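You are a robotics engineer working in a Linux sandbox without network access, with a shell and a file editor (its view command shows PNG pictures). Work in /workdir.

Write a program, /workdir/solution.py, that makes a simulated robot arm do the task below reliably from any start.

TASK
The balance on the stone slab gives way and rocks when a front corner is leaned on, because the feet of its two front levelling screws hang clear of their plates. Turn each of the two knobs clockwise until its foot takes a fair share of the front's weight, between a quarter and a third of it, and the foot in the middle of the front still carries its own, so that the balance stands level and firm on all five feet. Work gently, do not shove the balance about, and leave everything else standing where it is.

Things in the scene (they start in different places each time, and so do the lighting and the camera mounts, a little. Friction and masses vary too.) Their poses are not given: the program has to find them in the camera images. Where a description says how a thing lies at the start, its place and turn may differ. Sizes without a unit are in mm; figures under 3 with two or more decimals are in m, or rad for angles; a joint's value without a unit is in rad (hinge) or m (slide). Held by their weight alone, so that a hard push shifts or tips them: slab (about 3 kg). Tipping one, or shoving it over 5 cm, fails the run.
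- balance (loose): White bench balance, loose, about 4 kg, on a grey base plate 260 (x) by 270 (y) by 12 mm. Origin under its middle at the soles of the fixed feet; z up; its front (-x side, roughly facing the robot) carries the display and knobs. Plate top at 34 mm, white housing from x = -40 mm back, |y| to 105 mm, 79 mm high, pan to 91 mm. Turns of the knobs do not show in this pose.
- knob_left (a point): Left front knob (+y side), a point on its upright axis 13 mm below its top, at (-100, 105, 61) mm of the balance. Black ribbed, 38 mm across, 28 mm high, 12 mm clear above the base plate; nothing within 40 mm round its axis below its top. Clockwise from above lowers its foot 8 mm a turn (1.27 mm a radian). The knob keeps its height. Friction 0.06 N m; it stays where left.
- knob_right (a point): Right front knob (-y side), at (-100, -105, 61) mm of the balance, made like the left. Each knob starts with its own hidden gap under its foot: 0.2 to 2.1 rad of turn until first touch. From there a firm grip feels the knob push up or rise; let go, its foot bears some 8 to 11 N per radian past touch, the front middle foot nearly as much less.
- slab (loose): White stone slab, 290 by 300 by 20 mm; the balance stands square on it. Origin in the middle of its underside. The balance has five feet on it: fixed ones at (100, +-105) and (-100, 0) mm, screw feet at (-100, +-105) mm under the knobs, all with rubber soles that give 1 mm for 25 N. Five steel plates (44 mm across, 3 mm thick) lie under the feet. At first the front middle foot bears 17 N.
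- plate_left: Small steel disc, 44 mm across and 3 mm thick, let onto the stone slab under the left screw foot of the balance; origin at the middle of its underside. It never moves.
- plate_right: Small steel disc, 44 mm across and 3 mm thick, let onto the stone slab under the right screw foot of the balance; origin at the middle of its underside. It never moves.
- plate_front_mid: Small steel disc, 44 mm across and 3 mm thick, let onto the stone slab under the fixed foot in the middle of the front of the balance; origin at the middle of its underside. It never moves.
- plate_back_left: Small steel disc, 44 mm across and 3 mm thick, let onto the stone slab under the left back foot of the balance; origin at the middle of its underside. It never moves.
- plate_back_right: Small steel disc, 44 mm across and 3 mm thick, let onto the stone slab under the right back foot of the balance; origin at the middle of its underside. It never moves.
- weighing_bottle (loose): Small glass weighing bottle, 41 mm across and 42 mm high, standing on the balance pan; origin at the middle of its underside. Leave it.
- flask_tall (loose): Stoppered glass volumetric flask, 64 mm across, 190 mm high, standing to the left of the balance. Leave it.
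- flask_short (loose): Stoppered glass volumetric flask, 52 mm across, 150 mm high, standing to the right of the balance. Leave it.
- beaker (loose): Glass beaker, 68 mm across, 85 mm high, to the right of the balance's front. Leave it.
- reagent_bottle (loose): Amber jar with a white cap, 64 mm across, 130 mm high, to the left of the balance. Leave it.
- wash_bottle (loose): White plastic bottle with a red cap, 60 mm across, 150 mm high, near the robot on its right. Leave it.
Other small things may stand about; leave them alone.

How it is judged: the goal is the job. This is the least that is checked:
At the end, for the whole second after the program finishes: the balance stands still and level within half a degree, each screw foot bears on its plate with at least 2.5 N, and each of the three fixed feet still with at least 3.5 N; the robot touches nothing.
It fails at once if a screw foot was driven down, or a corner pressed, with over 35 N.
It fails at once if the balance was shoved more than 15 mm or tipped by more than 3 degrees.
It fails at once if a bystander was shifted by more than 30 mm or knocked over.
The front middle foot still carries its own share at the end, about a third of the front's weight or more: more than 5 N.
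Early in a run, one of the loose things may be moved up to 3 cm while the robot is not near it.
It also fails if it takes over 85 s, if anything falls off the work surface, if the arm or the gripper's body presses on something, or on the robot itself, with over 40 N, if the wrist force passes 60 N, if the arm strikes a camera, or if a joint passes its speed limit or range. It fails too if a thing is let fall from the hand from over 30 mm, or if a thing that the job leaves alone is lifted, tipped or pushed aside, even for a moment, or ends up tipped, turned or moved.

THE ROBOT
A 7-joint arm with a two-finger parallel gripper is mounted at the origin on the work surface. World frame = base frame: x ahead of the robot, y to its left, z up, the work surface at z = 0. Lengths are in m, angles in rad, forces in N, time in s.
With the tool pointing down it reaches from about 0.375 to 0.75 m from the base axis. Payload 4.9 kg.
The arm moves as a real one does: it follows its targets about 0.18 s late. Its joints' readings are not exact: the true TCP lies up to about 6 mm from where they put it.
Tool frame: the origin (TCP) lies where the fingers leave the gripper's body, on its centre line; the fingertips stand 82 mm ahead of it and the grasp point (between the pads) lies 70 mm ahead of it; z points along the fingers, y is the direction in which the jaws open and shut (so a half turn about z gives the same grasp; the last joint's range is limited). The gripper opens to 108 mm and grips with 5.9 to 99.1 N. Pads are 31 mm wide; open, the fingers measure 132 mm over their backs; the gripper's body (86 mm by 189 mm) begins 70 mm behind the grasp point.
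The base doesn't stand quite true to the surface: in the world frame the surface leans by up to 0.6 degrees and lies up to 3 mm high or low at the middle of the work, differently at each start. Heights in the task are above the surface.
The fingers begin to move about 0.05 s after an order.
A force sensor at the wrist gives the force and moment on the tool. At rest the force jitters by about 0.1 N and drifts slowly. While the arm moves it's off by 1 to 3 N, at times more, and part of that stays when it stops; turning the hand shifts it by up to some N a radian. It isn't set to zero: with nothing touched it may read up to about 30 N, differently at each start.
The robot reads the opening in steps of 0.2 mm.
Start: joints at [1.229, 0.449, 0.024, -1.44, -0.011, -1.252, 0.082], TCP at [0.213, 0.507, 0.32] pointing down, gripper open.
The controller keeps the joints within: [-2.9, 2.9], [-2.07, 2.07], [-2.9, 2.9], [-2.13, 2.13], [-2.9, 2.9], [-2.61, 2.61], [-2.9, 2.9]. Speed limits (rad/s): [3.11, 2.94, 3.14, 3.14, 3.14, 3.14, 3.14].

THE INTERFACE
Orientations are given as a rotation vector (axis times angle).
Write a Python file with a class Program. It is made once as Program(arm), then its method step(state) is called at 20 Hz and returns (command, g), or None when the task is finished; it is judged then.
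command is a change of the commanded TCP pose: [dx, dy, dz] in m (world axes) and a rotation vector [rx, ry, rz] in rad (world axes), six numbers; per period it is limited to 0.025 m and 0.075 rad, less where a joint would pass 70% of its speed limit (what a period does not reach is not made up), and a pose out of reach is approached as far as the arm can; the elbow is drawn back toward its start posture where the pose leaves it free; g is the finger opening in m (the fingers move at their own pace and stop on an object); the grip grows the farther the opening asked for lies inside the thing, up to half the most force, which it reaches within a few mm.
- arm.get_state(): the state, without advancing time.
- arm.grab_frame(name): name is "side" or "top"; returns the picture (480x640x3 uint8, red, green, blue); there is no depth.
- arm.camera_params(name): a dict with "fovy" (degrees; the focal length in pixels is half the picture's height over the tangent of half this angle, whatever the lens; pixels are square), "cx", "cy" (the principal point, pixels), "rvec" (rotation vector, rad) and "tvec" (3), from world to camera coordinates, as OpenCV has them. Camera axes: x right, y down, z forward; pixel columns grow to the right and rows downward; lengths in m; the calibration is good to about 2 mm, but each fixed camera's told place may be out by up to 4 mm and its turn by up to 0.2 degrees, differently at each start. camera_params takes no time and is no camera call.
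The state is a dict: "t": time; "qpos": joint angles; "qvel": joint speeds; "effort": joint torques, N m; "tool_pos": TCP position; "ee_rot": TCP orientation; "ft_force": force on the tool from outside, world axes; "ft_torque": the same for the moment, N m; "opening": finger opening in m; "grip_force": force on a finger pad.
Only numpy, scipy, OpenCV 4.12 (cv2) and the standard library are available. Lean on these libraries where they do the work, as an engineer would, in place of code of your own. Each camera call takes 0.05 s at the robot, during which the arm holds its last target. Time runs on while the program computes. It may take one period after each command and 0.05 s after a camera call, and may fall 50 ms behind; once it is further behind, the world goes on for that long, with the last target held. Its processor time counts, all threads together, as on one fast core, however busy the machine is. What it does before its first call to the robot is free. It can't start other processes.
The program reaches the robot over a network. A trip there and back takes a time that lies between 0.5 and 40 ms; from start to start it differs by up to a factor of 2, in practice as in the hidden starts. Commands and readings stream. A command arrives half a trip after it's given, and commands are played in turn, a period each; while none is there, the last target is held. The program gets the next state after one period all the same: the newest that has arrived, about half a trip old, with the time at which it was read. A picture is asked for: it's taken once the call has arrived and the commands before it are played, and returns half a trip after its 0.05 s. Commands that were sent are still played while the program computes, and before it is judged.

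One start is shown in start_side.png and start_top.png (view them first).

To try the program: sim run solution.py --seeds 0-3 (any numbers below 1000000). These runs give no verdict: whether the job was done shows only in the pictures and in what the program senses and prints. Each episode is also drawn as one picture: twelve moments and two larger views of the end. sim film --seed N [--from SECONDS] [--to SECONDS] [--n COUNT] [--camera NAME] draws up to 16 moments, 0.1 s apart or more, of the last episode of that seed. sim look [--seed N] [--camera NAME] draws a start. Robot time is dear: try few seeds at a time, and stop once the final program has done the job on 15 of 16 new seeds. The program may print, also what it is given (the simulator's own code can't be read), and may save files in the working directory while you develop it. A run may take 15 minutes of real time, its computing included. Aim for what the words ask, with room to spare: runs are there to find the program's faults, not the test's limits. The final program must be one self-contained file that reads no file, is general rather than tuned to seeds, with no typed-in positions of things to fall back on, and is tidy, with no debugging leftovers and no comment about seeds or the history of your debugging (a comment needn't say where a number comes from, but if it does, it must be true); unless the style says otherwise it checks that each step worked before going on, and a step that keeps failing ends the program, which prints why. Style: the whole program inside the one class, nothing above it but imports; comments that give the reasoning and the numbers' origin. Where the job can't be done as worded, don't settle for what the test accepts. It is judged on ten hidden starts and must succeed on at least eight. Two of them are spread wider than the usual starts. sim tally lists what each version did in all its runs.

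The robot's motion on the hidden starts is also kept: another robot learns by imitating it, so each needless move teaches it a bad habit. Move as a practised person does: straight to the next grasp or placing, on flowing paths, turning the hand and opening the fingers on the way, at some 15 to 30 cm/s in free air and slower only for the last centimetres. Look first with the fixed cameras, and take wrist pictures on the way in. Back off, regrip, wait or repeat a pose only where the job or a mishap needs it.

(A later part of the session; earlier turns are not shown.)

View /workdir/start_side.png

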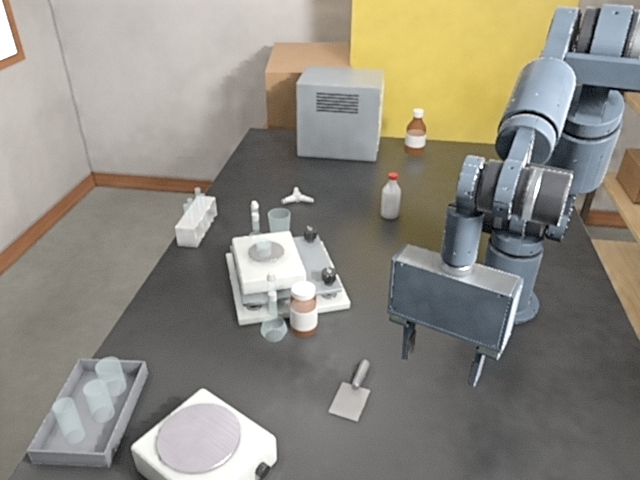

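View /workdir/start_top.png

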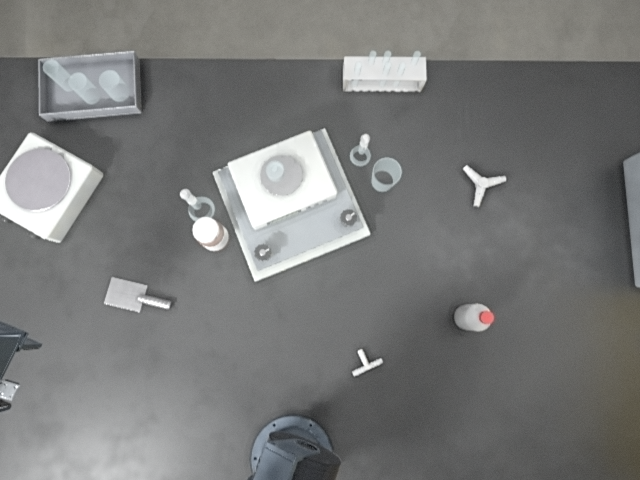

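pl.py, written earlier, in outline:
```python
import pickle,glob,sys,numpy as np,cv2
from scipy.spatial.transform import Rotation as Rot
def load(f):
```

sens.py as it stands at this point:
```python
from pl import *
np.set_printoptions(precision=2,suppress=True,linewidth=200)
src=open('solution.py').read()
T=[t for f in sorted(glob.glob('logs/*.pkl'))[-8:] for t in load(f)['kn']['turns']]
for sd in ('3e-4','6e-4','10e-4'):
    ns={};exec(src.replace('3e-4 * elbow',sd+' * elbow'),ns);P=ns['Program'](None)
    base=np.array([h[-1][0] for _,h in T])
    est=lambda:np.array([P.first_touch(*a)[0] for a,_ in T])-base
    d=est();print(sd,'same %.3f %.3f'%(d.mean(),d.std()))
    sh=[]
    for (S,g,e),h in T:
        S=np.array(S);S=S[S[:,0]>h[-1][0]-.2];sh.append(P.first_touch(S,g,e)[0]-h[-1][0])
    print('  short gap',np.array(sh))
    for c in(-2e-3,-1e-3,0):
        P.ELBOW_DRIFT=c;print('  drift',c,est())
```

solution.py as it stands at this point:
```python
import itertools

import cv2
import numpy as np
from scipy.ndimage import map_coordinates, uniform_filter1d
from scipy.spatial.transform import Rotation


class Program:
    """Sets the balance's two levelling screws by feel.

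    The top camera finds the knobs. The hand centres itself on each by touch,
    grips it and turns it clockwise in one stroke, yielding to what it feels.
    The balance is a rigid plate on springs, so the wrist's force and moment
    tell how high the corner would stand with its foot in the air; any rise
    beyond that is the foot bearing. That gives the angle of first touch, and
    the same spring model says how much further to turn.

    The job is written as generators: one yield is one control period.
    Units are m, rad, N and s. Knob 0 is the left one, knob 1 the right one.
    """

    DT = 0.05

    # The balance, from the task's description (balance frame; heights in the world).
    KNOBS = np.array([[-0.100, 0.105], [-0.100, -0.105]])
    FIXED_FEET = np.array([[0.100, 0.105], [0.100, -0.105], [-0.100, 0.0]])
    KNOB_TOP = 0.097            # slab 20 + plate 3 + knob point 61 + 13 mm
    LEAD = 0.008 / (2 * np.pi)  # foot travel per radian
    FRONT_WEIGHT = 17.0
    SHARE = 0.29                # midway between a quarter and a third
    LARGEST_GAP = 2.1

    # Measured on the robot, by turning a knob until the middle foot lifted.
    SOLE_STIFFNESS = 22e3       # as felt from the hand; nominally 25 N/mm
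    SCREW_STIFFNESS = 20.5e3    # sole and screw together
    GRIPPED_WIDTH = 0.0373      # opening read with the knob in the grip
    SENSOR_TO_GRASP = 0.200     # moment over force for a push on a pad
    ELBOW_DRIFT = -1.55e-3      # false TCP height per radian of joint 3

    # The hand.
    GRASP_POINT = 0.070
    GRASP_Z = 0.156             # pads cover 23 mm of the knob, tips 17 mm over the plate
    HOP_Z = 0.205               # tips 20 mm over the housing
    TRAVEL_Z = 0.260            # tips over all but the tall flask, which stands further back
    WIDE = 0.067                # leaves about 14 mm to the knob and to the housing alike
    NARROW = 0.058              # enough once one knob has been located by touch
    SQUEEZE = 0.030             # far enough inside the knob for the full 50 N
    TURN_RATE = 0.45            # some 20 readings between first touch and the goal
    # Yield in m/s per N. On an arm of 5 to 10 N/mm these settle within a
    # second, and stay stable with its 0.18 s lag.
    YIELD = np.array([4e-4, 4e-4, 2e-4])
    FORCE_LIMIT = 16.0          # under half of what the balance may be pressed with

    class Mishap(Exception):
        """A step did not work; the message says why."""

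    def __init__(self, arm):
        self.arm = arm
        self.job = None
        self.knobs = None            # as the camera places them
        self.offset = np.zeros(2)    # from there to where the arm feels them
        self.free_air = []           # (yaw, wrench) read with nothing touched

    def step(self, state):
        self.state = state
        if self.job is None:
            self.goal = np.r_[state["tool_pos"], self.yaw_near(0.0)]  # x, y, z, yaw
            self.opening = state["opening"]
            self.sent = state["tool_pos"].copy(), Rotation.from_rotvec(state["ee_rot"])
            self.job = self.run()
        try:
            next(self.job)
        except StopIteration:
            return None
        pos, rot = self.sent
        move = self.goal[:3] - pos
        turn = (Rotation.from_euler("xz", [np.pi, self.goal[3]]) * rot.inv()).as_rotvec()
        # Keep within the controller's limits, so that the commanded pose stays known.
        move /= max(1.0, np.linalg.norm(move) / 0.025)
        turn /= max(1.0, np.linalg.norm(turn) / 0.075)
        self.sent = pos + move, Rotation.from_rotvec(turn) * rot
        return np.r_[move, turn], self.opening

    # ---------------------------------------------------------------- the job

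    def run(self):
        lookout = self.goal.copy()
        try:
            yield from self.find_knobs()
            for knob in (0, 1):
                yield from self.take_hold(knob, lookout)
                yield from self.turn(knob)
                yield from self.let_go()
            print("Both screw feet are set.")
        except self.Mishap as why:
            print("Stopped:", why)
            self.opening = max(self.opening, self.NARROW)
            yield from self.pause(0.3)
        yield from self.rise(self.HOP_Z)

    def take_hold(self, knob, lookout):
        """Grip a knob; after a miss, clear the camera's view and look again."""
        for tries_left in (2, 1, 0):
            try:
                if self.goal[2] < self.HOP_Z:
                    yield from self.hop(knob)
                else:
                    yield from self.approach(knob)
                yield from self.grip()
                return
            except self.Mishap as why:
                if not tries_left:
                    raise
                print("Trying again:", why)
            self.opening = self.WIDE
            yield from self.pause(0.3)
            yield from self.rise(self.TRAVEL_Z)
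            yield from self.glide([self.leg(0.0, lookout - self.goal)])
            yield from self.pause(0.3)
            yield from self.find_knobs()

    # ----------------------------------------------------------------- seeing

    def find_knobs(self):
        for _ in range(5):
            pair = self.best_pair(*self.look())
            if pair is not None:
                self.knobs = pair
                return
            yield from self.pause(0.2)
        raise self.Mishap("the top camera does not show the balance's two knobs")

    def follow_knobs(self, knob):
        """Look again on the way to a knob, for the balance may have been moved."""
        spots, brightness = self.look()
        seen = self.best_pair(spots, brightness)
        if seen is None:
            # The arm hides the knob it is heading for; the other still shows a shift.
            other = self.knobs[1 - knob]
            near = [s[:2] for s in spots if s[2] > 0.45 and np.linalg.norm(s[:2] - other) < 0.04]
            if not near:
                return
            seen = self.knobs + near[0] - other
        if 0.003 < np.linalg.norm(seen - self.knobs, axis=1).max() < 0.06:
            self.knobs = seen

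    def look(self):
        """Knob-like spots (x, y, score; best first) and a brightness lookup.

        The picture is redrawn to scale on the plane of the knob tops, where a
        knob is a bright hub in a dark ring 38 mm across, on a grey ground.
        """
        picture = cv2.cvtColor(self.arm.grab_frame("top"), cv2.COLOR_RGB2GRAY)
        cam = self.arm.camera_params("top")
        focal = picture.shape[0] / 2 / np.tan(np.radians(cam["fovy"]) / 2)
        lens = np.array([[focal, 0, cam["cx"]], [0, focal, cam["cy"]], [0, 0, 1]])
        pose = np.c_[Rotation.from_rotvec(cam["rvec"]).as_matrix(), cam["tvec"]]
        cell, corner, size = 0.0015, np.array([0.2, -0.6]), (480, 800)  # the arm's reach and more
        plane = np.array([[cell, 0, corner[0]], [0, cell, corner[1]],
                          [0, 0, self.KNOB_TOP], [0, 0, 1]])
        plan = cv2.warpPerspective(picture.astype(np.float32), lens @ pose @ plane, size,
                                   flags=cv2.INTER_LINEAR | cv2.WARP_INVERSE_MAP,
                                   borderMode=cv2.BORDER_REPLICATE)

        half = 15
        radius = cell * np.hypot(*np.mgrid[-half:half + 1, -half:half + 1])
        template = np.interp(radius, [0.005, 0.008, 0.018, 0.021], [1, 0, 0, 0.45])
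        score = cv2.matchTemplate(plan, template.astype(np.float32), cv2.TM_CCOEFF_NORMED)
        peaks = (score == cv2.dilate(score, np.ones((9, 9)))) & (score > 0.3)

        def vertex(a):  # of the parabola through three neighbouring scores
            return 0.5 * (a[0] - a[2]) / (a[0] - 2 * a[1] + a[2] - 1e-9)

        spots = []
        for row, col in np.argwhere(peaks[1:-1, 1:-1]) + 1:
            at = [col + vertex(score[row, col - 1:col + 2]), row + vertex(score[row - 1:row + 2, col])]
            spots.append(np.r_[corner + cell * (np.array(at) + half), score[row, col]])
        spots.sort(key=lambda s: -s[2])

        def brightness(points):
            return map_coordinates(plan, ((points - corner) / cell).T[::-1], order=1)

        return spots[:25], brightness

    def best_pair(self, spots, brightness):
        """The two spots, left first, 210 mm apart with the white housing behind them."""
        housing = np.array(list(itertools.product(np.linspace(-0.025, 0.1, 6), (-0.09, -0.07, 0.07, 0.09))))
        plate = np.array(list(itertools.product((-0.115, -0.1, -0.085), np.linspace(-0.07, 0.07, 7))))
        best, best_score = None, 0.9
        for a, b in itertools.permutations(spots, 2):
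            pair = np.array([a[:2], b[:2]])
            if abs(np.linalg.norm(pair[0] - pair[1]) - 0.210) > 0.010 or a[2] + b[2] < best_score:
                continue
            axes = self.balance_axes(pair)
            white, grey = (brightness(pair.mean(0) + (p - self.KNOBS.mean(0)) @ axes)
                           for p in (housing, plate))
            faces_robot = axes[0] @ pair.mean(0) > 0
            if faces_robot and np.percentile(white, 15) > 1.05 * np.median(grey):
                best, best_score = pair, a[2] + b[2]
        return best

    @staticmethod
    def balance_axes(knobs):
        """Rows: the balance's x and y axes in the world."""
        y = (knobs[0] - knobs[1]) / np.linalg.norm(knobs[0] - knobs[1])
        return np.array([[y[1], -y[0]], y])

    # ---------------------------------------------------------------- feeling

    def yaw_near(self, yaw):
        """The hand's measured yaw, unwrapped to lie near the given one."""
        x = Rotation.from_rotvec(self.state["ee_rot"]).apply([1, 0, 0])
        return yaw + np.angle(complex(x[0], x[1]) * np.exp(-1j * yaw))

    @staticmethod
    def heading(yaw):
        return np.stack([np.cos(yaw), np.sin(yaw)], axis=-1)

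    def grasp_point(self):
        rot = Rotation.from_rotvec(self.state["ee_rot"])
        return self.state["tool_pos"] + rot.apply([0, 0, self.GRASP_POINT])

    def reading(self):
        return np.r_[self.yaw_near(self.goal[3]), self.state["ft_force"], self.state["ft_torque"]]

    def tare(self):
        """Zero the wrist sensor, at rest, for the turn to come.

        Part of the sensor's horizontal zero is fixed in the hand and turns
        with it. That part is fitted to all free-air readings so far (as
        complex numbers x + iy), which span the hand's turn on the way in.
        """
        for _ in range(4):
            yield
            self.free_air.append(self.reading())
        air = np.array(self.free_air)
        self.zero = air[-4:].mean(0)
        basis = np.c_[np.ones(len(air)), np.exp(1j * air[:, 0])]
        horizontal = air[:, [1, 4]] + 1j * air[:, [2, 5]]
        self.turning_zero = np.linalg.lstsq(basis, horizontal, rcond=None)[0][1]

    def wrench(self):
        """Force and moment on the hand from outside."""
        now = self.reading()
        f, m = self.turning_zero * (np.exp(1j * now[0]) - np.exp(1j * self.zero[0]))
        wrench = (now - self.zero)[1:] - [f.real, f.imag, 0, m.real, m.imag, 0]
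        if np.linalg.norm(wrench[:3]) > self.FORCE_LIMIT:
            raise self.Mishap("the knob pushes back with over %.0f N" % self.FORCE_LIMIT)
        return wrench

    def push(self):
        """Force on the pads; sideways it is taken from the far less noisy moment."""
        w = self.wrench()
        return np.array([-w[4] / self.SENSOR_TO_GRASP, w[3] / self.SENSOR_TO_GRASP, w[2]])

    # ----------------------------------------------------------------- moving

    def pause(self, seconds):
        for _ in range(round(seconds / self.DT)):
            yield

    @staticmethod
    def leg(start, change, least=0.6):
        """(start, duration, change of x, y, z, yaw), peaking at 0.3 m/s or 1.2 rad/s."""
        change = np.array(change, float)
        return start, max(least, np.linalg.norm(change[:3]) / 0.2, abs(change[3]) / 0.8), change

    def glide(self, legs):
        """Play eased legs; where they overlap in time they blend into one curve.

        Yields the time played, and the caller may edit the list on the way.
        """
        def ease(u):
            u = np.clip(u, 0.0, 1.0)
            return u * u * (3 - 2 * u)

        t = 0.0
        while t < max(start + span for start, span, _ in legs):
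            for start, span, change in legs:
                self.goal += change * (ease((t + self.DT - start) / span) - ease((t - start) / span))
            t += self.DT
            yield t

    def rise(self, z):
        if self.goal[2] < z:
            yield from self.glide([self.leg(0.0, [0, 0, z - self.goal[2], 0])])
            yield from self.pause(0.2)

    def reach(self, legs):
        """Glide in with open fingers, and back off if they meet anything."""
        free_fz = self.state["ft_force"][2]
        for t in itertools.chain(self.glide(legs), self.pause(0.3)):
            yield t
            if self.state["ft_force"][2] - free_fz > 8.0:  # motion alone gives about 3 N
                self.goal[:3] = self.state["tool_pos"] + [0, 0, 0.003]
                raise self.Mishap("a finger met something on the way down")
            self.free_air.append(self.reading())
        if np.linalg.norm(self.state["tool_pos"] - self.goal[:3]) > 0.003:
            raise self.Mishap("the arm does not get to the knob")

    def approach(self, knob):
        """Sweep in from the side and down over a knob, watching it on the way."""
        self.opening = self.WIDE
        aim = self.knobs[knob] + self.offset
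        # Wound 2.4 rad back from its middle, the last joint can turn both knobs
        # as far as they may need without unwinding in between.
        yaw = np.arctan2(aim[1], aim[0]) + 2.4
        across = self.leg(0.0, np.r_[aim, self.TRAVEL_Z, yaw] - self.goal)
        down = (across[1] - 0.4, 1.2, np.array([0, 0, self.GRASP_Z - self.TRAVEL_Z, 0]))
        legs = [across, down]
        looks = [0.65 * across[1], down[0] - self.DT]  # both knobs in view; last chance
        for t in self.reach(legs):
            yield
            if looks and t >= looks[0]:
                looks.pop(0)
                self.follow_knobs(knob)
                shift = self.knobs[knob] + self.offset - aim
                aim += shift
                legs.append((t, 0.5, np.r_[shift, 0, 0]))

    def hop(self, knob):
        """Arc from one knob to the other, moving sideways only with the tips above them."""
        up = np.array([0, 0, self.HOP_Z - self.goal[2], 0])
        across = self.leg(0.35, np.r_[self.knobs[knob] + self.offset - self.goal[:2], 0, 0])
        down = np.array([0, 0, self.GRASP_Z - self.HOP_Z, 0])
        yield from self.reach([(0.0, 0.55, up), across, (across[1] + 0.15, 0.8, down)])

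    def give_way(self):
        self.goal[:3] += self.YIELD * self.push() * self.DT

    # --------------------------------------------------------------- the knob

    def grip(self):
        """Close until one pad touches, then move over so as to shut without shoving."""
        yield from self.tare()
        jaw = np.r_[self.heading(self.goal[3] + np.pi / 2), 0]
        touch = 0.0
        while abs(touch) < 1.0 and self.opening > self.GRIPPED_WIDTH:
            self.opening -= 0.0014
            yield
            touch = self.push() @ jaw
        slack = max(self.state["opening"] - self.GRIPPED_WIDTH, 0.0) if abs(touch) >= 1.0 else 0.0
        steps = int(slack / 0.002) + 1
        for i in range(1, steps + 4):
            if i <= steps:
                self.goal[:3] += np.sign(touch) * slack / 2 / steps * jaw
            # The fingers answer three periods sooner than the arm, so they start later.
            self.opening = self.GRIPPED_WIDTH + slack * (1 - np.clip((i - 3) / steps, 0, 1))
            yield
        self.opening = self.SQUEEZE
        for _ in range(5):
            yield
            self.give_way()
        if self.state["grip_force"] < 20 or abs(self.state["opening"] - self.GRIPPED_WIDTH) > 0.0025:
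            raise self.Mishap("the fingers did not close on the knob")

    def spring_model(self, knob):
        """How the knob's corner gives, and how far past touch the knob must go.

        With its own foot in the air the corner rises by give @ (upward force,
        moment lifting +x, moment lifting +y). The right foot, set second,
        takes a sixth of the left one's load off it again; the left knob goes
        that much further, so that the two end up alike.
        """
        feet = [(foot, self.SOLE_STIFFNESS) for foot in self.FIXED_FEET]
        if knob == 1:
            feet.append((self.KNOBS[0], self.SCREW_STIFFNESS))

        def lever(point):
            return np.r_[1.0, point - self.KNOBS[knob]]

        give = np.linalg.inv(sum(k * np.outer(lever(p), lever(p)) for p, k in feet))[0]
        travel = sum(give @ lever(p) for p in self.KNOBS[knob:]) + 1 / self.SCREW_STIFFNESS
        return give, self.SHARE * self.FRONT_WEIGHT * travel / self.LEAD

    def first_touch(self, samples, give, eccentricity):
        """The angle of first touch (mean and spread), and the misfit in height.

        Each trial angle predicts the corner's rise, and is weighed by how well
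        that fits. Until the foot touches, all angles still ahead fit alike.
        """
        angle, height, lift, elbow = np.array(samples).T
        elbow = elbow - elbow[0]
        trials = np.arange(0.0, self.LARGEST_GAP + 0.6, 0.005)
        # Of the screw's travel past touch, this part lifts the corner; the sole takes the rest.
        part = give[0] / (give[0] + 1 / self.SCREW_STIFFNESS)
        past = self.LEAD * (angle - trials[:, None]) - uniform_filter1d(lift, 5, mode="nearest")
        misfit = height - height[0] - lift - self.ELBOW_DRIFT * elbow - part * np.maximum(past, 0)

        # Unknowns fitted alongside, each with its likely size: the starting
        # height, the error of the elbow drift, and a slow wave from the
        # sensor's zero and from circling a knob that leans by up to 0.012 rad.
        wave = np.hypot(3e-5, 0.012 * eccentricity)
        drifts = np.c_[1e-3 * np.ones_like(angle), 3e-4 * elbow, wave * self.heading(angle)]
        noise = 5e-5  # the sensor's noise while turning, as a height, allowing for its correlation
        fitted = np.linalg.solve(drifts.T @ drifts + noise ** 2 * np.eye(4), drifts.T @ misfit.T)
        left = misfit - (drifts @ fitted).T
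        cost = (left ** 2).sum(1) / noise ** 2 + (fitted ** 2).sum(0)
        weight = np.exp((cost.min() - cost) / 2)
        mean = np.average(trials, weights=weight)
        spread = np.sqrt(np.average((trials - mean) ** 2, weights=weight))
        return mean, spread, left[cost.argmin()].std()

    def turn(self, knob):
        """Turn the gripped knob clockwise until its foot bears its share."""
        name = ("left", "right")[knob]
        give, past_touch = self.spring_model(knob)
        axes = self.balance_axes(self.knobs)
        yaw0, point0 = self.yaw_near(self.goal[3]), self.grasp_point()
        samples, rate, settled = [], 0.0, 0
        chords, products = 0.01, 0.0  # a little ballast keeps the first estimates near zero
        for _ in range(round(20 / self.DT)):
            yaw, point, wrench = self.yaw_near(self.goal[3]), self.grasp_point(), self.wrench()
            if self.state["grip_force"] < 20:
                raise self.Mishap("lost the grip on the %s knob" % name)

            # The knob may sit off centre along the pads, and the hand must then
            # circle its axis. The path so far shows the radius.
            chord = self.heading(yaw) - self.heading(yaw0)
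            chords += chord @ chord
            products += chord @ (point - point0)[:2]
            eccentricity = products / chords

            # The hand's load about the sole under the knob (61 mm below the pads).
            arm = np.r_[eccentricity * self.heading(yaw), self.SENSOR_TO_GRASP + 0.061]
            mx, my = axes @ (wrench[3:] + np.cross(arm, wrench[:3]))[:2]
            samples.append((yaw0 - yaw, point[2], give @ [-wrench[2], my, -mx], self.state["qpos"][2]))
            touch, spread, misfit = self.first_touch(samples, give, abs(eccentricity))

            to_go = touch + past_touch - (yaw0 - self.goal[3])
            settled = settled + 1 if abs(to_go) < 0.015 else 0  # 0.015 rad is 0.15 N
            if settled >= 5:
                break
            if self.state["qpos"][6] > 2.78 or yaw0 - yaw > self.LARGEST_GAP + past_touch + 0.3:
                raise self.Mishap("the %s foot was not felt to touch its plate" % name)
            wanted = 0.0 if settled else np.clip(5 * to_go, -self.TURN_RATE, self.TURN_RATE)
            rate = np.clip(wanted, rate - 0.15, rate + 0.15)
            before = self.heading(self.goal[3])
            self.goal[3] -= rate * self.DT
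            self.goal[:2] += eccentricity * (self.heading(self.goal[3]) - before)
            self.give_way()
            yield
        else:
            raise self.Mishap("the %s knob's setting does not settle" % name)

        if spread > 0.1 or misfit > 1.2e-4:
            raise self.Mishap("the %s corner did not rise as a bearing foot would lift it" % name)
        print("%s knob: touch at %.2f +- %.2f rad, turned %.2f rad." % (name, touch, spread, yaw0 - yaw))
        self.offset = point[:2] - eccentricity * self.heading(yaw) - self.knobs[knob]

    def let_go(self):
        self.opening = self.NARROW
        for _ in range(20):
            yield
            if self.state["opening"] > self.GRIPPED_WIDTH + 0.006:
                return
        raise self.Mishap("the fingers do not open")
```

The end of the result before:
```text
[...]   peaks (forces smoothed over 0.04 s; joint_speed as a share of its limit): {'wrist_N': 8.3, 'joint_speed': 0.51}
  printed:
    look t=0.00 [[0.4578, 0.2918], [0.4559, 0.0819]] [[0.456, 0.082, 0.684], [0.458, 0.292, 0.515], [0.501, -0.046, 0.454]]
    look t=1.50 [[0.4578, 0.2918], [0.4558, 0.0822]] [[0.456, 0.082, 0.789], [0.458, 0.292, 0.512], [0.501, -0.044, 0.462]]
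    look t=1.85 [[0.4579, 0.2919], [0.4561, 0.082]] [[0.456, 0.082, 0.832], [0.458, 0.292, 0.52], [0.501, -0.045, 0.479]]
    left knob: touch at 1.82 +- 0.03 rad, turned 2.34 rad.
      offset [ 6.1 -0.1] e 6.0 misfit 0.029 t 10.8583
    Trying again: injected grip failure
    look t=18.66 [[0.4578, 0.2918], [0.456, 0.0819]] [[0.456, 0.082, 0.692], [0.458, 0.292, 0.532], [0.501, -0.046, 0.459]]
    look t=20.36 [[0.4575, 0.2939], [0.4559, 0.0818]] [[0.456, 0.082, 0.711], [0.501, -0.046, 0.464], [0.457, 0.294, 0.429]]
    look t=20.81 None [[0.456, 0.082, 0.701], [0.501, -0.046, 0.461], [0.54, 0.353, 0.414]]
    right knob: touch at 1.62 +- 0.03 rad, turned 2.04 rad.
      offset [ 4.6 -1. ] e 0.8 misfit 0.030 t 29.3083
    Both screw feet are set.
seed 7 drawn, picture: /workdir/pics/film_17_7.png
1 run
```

```bash
cd /workdir; cat > sens.py <<'E'
from pl import *
np.set_printoptions(precision=2,suppress=True,linewidth=200)
src=open('solution.py').read()
Ds=[load(f) for f in sorted(glob.glob('logs/*.pkl'))[4:]]
T=[t for D in Ds for t in D['kn']['turns']]
for lo in('0.0','0.12'):
 for sd in ('3e-4','6e-4'):
    ns={};exec(src.replace('3e-4 * elbow',sd+' * elbow').replace('np.arange(0.0,','np.arange(%s,'%lo),ns);P=ns['Program'](None)
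    for gap in(.2,.3):
      sh=[]
      for (S,g,e),h in T:
        S=np.array(S);S[:,0]-=h[-1][0]-gap;S=S[S[:,0]>0];sh.append(P.first_touch(S,g,e)[0]-gap)
      print(lo,sd,gap,np.array(sh),np.std(sh).round(3))
U=[];Ls=[];X=[];Y=[]
for D in Ds:
  for k,((S,g,e),h) in enumerate(D['kn']['turns']):
    if h[-1][0]<.75: continue
    a,hh,l,el=np.array(S).T;u=(hh-hh[0]-l+1.55e-3*(el-el[0]))[:28]*1e3;U.append(u-u[14:].mean());Ls.append(l[:28]*1e3)
    i=np.where(D['tag']=='turn%d'%k)[0][:28]
    c=lambda v:v-v.mean(0)
    X.append(c(np.c_[D['ft_force'][i,2],D['effort'][i][:,[1,3]],D['qpos'][i,2],np.minimum(a[:28],.05)*20]));Y.append(c(u))
U=np.array(U);print(U.mean(0),U.std(0))
X=np.vstack(X);Y=np.concatenate(Y);c=np.linalg.lstsq(X,Y,rcond=None)[0];print(c*100,Y.std(),(Y-X@c).std())
x=np.arange(28.)
plot([('u',x,U[:7].T),('u',x,U[7:].T[:,:7]),('lift',x,np.array(Ls)[:7].T),('mean',x,np.c_[U.mean(0),np.mean(Ls,0)])],'a.png',W=750,H=300,cols=2)
E
python3 sens.py
```

View /workdir/a.png

```text
0.0 3e-4 0.2 [-0.03 -0.04 -0.01  0.   -0.04  0.03 -0.05 -0.01  0.   -0.03 -0.02  0.02 -0.03 -0.02 -0.04 -0.01 -0.02  0.01] 0.021
0.0 3e-4 0.3 [-0.02 -0.02 -0.    0.01 -0.01  0.02 -0.03 -0.01  0.01 -0.03 -0.02  0.02 -0.    0.03 -0.03 -0.01 -0.01  0.  ] 0.018
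0.0 6e-4 0.2 [-0.03 -0.05 -0.01 -0.   -0.04  0.03 -0.05 -0.02  0.   -0.04 -0.03  0.02 -0.04 -0.02 -0.04 -0.01 -0.02  0.  ] 0.024
0.0 6e-4 0.3 [-0.02 -0.03 -0.    0.01 -0.01  0.03 -0.04 -0.02  0.01 -0.03 -0.03  0.02 -0.01  0.03 -0.03 -0.01 -0.01  0.  ] 0.021
0.12 3e-4 0.2 [-0.02 -0.01 -0.    0.01 -0.01  0.03 -0.03 -0.    0.   -0.02 -0.01  0.02 -0.01  0.02 -0.03 -0.01 -0.01  0.01] 0.016
0.12 3e-4 0.3 [-0.02 -0.02 -0.    0.01 -0.01  0.02 -0.03 -0.01  0.01 -0.03 -0.02  0.02 -0.    0.03 -0.03 -0.01 -0.01  0.  ] 0.018
0.12 6e-4 0.2 [-0.02 -0.01 -0.    0.01 -0.01  0.03 -0.03 -0.01  0.01 -0.02 -0.01  0.02 -0.02  0.02 -0.03 -0.01 -0.01  0.  ] 0.017
0.12 6e-4 0.3 [-0.02 -0.03 -0.    0.01 -0.01  0.03 -0.04 -0.02  0.01 -0.03 -0.03  0.02 -0.01  0.03 -0.03 -0.01 -0.01  0.  ] 0.021
[-0.03 -0.01 -0.02 -0.02 -0.01 -0.01  0.01 -0.    0.    0.   -0.01  0.   -0.01  0.   -0.    0.    0.01 -0.    0.01  0.01 -0.01  0.   -0.01  0.    0.01 -0.   -0.01 -0.01] [0.01 0.02 0.02 0.02 0.04 0.04 0.04 0.04 0.04 0.03 0.03 0.04 0.03 0.02 0.03 0.03 0.03 0.03 0.02 0.03 0.04 0.02 0.02 0.03 0.03 0.04 0.03 0.04]
[ 0.77  0.2   0.24 26.61  2.28] 0.03139155250011104 0.029696905114354872
```

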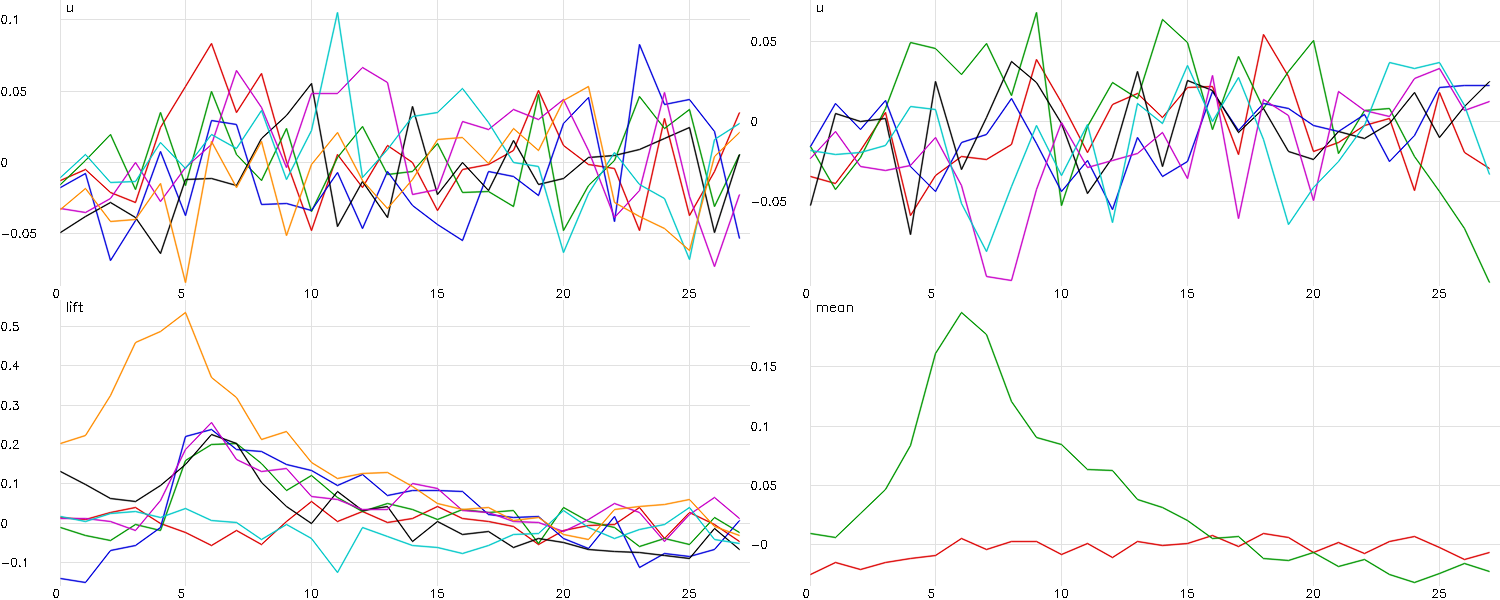

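```bash
cd /workdir; python3 - <<'E'
s=open('solution.py').read()
s=s.replace("    LARGEST_GAP = 2.1\n","    GAP = (0.2, 2.1)            # turn until first touch\n")
s=s.replace("trials = np.arange(0.0, self.LARGEST_GAP + 0.6, 0.005)","trials = np.arange(self.GAP[0] - 0.1, self.GAP[1] + 0.6, 0.005)")
s=s.replace("self.LARGEST_GAP","self.GAP[1]").replace("3e-4 * elbow","5e-4 * elbow")
s=s.replace("    # Measured on the robot, by turning a knob until the middle foot lifted.\n","    # Measured with the robot; the stiffnesses by turning a knob until the middle foot lifted.\n")
s=s.replace("# false TCP height per radian of joint 3","# error in TCP height per radian of joint 3, which\n                                # swings the elbow whenever the hand turns")
s=s.replace("# x, y, z, yaw\n","# x, y, z, yaw\n")
s=s.replace("""            if self.state["qpos"][6] > 2.78 or yaw0""","""            wrist_spent = self.state["qpos"][6] > 2.78  # its range ends at 2.9
            if wrist_spent or yaw0""")
s=s.replace("""        if spread > 0.1 or""","""        # A sound turn gives about a third of these figures or less.
        if spread > 0.12 or""")
open('solution.py','w').write(s)
E
sim run solution.py --seeds 2000-2007
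```

```text
seed 2000: ran (20.36 s)
  peaks (forces smoothed over 0.04 s; joint_speed as a share of its limit): {'wrist_N': 7.43, 'joint_speed': 0.56}
  printed:
    left knob: touch at 1.25 +- 0.04 rad, turned 1.78 rad.
    right knob: touch at 1.55 +- 0.03 rad, turned 1.97 rad.
    Both screw feet are set.
seed 2001: ran (19.91 s)
  peaks (forces smoothed over 0.04 s; joint_speed as a share of its limit): {'wrist_N': 9.92, 'joint_speed': 0.45}
  printed:
    left knob: touch at 0.35 +- 0.06 rad, turned 0.89 rad.
    right knob: touch at 1.95 +- 0.03 rad, turned 2.37 rad.
    Both screw feet are set.
seed 2002: ran (21.35 s)
  peaks (forces smoothed over 0.04 s; joint_speed as a share of its limit): {'wrist_N': 8.65, 'joint_speed': 0.5}
  printed:
    left knob: touch at 1.63 +- 0.03 rad, turned 2.16 rad.
    right knob: touch at 1.44 +- 0.03 rad, turned 1.86 rad.
    Both screw feet are set.
seed 2003: ran (18.8 s)
  peaks (forces smoothed over 0.04 s; joint_speed as a share of its limit): {'wrist_N': 9.95, 'joint_speed': 0.55}
  printed:
    left knob: touch at 1.51 +- 0.05 rad, turned 2.04 rad.
    right knob: touch at 0.53 +- 0.03 rad, turned 0.95 rad.
    Both screw feet are set.
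seed 2004: ran (20.86 s)
  peaks (forces smoothed over 0.04 s; joint_speed as a share of its limit): {'wrist_N': 9.24, 'joint_speed': 0.51}
  printed:
    left knob: touch at 0.96 +- 0.03 rad, turned 1.49 rad.
    right knob: touch at 1.86 +- 0.03 rad, turned 2.28 rad.
    Both screw feet are set.
seed 2005: ran (23.1 s)
  peaks (forces smoothed over 0.04 s; joint_speed as a share of its limit): {'wrist_N': 8.37, 'joint_speed': 0.44}
  printed:
    left knob: touch at 1.67 +- 0.03 rad, turned 2.20 rad.
    right knob: touch at 1.78 +- 0.03 rad, turned 2.20 rad.
    Both screw feet are set.
seed 2006: ran (19.96 s)
  peaks (forces smoothed over 0.04 s; joint_speed as a share of its limit): {'wrist_N': 11.26, 'joint_speed': 0.48}
  printed:
    left knob: touch at 0.79 +- 0.03 rad, turned 1.31 rad.
    right knob: touch at 1.50 +- 0.03 rad, turned 1.92 rad.
    Both screw feet are set.
seed 2007: ran (20.76 s)
  peaks (forces smoothed over 0.04 s; joint_speed as a share of its limit): {'wrist_N': 9.7, 'joint_speed': 0.43}
  printed:
    left knob: touch at 0.89 +- 0.03 rad, turned 1.41 rad.
    right knob: touch at 1.60 +- 0.03 rad, turned 2.02 rad.
    Both screw feet are set.
seed 2000 drawn, picture: /workdir/pics/film_25_2000.png
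seed 2001 drawn, picture: /workdir/pics/film_25_2001.png
seed 2002 drawn, picture: /workdir/pics/film_25_2002.png
seed 2003 drawn, picture: /workdir/pics/film_25_2003.png
seed 2004 drawn, picture: /workdir/pics/film_25_2004.png
seed 2005 drawn, picture: /workdir/pics/film_25_2005.png
seed 2006 drawn, picture: /workdir/pics/film_25_2006.png
seed 2007 drawn, picture: /workdir/pics/film_25_2007.png
8 run
```

View /workdir/pics/film_25_2006.png

```bash
cd /workdir; python3 mkdev.py audit; for s in 2001 2003; do sim run dev.py --seeds $s | cut -c1-110; done; python3 aud.py 2
```

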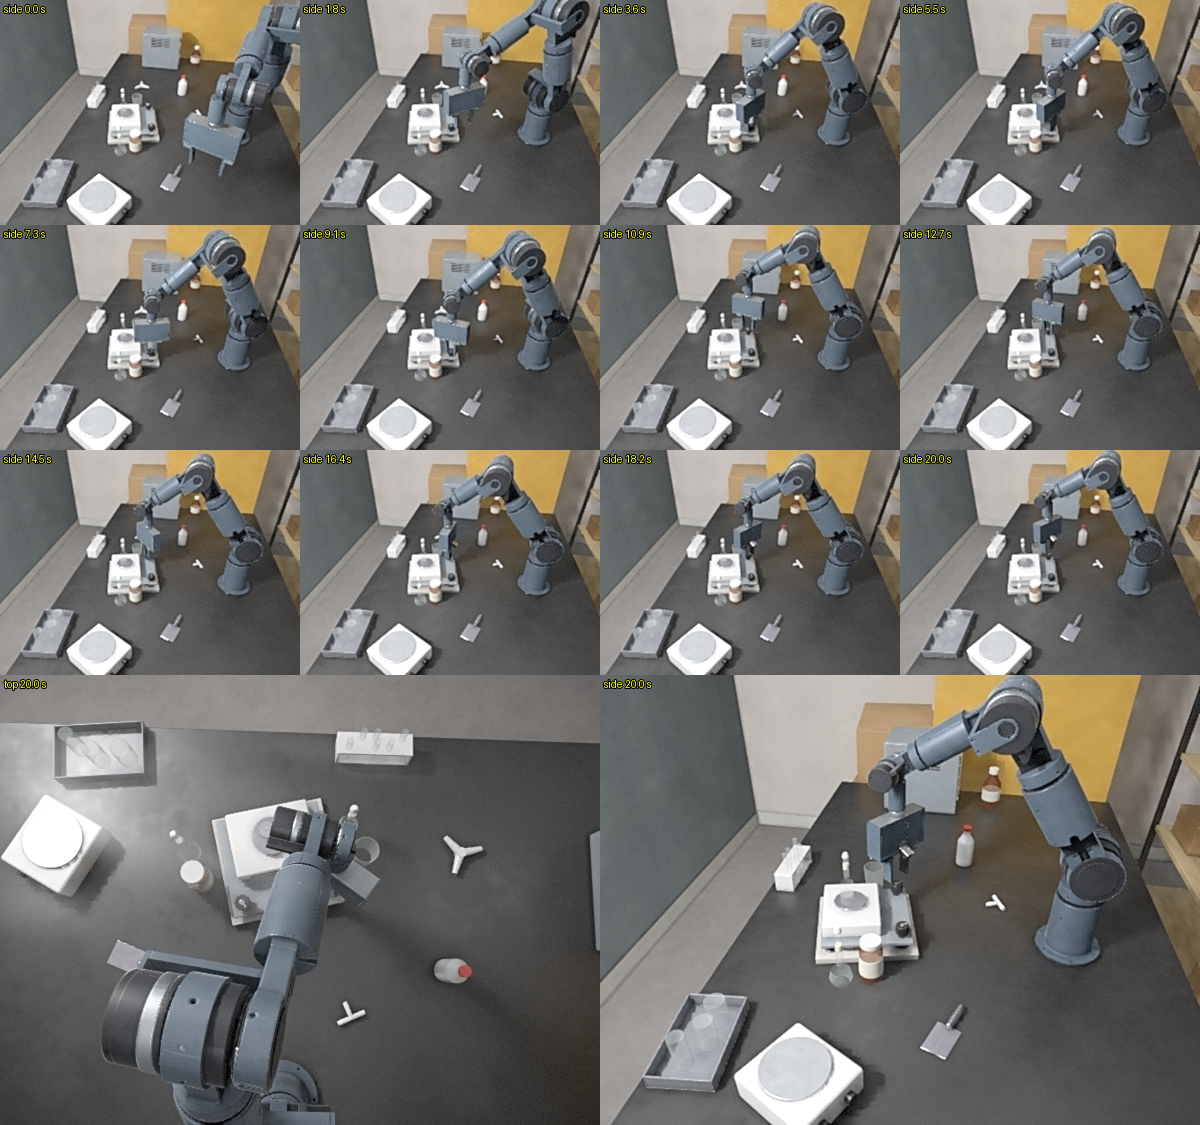

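```text
seed 2001: ran (51.96 s)
  peaks (forces smoothed over 0.04 s; joint_speed as a share of its limit): {'wrist_N': 15.61, 'joint_speed': 
  printed:
    look t=0.00 [[0.451, 0.0354], [0.5742, -0.133]] [[0.451, 0.035, 0.812], [0.574, -0.133, 0.748], [0.505, 0.
    look t=1.80 [[0.4514, 0.0349], [0.5748, -0.1332]] [[0.451, 0.035, 0.754], [0.575, -0.133, 0.75], [0.505, 0
    look t=2.35 [[0.4511, 0.0354], [0.5748, -0.1334]] [[0.575, -0.133, 0.753], [0.451, 0.035, 0.741], [0.447, 
    left knob: touch at 0.35 +- 0.06 rad, turned 0.89 rad.
      offset [ 2.6 -5.5] e 5.3 misfit 0.028 t 8.0583
    right knob: touch at 1.95 +- 0.03 rad, turned 2.37 rad.
      offset [ 1.8 -7.5] e 2.2 misfit 0.030 t 17.6583
    Both screw feet are set.
seed 2001 drawn, picture: /workdir/pics/film_26_2001.png
1 run
seed 2003: ran (47.75 s)
  peaks (forces smoothed over 0.04 s; joint_speed as a share of its limit): {'wrist_N': 17.74, 'joint_speed': 
  printed:
    look t=0.00 [[0.4101, 0.14], [0.4731, -0.059]] [[0.473, -0.059, 0.743], [0.41, 0.14, 0.659], [0.559, -0.13
    look t=1.45 [[0.4101, 0.1401], [0.4731, -0.0591]] [[0.473, -0.059, 0.739], [0.41, 0.14, 0.654], [0.559, -0
    look t=1.80 [[0.4101, 0.1401], [0.4731, -0.0591]] [[0.473, -0.059, 0.738], [0.41, 0.14, 0.661], [0.559, -0
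    left knob: touch at 1.51 +- 0.05 rad, turned 2.04 rad.
      offset [ 5.4 -4.2] e 6.4 misfit 0.032 t 10.1
    right knob: touch at 0.53 +- 0.03 rad, turned 0.95 rad.
      offset [ 4.1 -6.4] e 2.8 misfit 0.030 t 16.55
    Both screw feet are set.
seed 2003 drawn, picture: /workdir/pics/film_27_2003.png
1 run
97_46688.pkl FL FR Fm [5.2  5.21 7.67] share [0.29 0.29 0.42] k ks [21.74 17.09] ca 0.0038 cost 40
72_41949.pkl FL FR Fm [5.79 5.6  8.65] share [0.29 0.28 0.43] k ks [19.56 16.41] ca 0.0013 cost 26
```

```bash
cd /workdir; sed -i 's/# A sound turn gives about a third of these figures or less./# A sound turn gives half these figures or less./' solution.py; sim run solution.py --seeds 2008-2015 | grep -v drawn | sed 's/peaks (.*limit)//'; sim tally; python3 - <<'E'
import glob,cv2,numpy as np
fs=[sorted(glob.glob('pics/film_*_%d.png'%s))[0] for s in range(2000,2016)]
T=[]
for f in fs:
    im=cv2.imread(f); a=cv2.resize(im[40:200,60:230],(240,226)); b=cv2.resize(im[675+80:675+400,600+120:600+460],(240,226)); T.append(np.hstack([a,b]))
cv2.imwrite('a.png',np.vstack([np.hstack(T[i:i+4]) for i in range(0,16,4)]))
E
```

View /workdir/a.png

```text
seed 2008: ran (19.8 s)
  : {'wrist_N': 7.4, 'joint_speed': 0.53}
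  printed:
    left knob: touch at 1.72 +- 0.03 rad, turned 2.25 rad.
    right knob: touch at 0.80 +- 0.04 rad, turned 1.22 rad.
    Both screw feet are set.
seed 2009: ran (19.01 s)
  : {'wrist_N': 8.83, 'joint_speed': 0.53}
  printed:
    left knob: touch at 1.69 +- 0.04 rad, turned 2.23 rad.
    right knob: touch at 0.46 +- 0.05 rad, turned 0.88 rad.
    Both screw feet are set.
seed 2010: ran (20.16 s)
  : {'wrist_N': 9.02, 'joint_speed': 0.54}
  printed:
    left knob: touch at 1.77 +- 0.04 rad, turned 2.30 rad.
    right knob: touch at 0.80 +- 0.03 rad, turned 1.22 rad.
    Both screw feet are set.
seed 2011: ran (17.11 s)
  : {'wrist_N': 8.92, 'joint_speed': 0.4}
  printed:
    left knob: touch at 0.34 +- 0.05 rad, turned 0.87 rad.
    right knob: touch at 0.53 +- 0.04 rad, turned 0.95 rad.
    Both screw feet are set.
seed 2012: ran (19.8 s)
  : {'wrist_N': 8.65, 'joint_speed': 0.4}
  printed:
    left knob: touch at 0.90 +- 0.03 rad, turned 1.42 rad.
    right knob: touch at 0.95 +- 0.03 rad, turned 1.37 rad.
    Both screw feet are set.
seed 2013: ran (19.95 s)
  : {'wrist_N': 7.64, 'joint_speed': 0.45}
  printed:
    left knob: touch at 1.10 +- 0.03 rad, turned 1.62 rad.
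    right knob: touch at 1.12 +- 0.03 rad, turned 1.54 rad.
    Both screw feet are set.
seed 2014: ran (18.7 s)
  : {'wrist_N': 10.34, 'joint_speed': 0.51}
  printed:
    left knob: touch at 0.43 +- 0.05 rad, turned 0.97 rad.
    right knob: touch at 1.39 +- 0.03 rad, turned 1.81 rad.
    Both screw feet are set.
seed 2015: ran (19.15 s)
  : {'wrist_N': 9.99, 'joint_speed': 0.46}
  printed:
    left knob: touch at 0.98 +- 0.03 rad, turned 1.51 rad.
    right knob: touch at 0.64 +- 0.04 rad, turned 1.07 rad.
    Both screw feet are set.
8 run
version 1, probe.py: 4 runs, on seeds 0-3; peak wrist force 0 N, highest fall 0 mm, largest shift of a thing to be left alone 0 mm
version 2, exp1.py: 1 runs, on seeds 0; peak wrist force 15 N, highest fall 0 mm, largest shift of a thing to be left alone 0 mm
version 3, exp2.py: 3 runs, on seeds 1-3; peak wrist force 12 N, highest fall 0 mm, largest shift of a thing to be left alone 0 mm
version 4, dev.py: 3 runs, on seeds 4-6; peak wrist force 17 N, highest fall 0 mm, largest shift of a thing to be left alone 0 mm
version 5, dev.py: 5 runs, on seeds 103,112,123,135,138; peak wrist force 18 N, highest fall 0 mm, largest shift of a thing to be left alone 0 mm
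version 6, dev.py: 1 runs, on seeds 7; peak wrist force 8 N, highest fall 0 mm, largest shift of a thing to be left alone 0 mm
version 7, solution.py: 8 runs, on seeds 2000-2007; peak wrist force 11 N, highest fall 0 mm, largest shift of a thing to be left alone 0 mm
version 8, dev.py: 2 runs, on seeds 2001,2003; peak wrist force 18 N, highest fall 0 mm, largest shift of a thing to be left alone 0 mm
version 9, solution.py as it stands: 8 runs, on seeds 2008-2015; peak wrist force 10 N, highest fall 0 mm, largest shift of a thing to be left alone 0 mm
```

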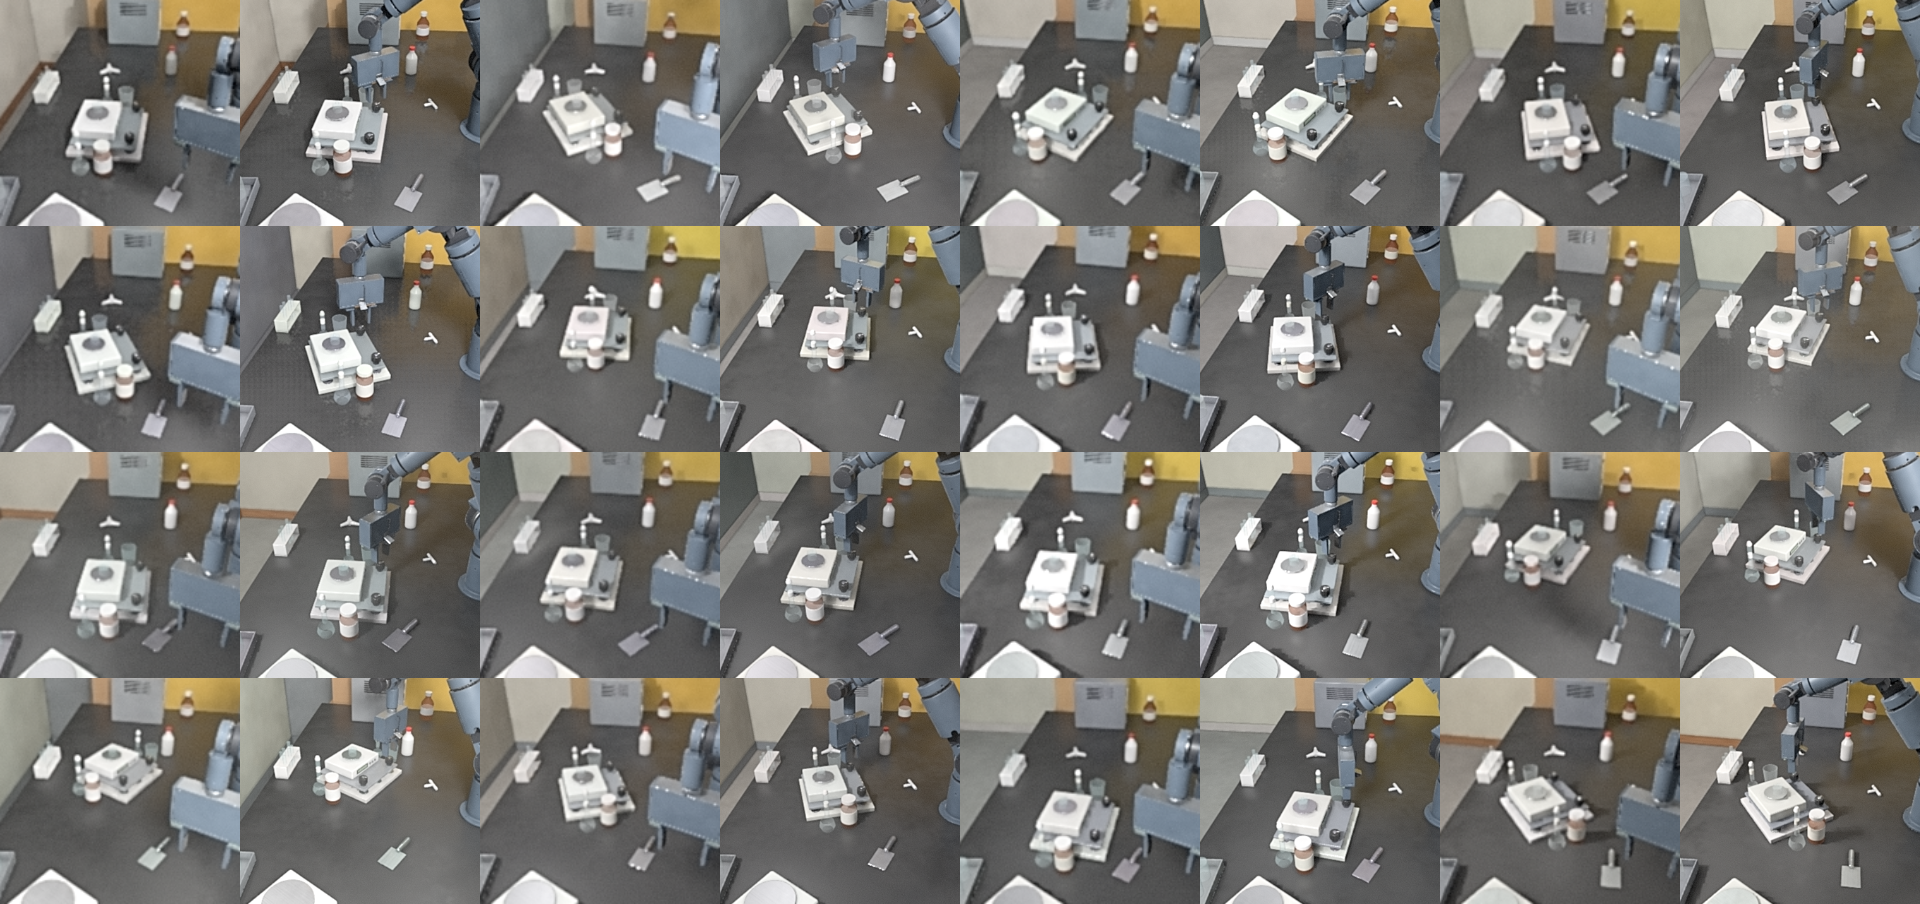

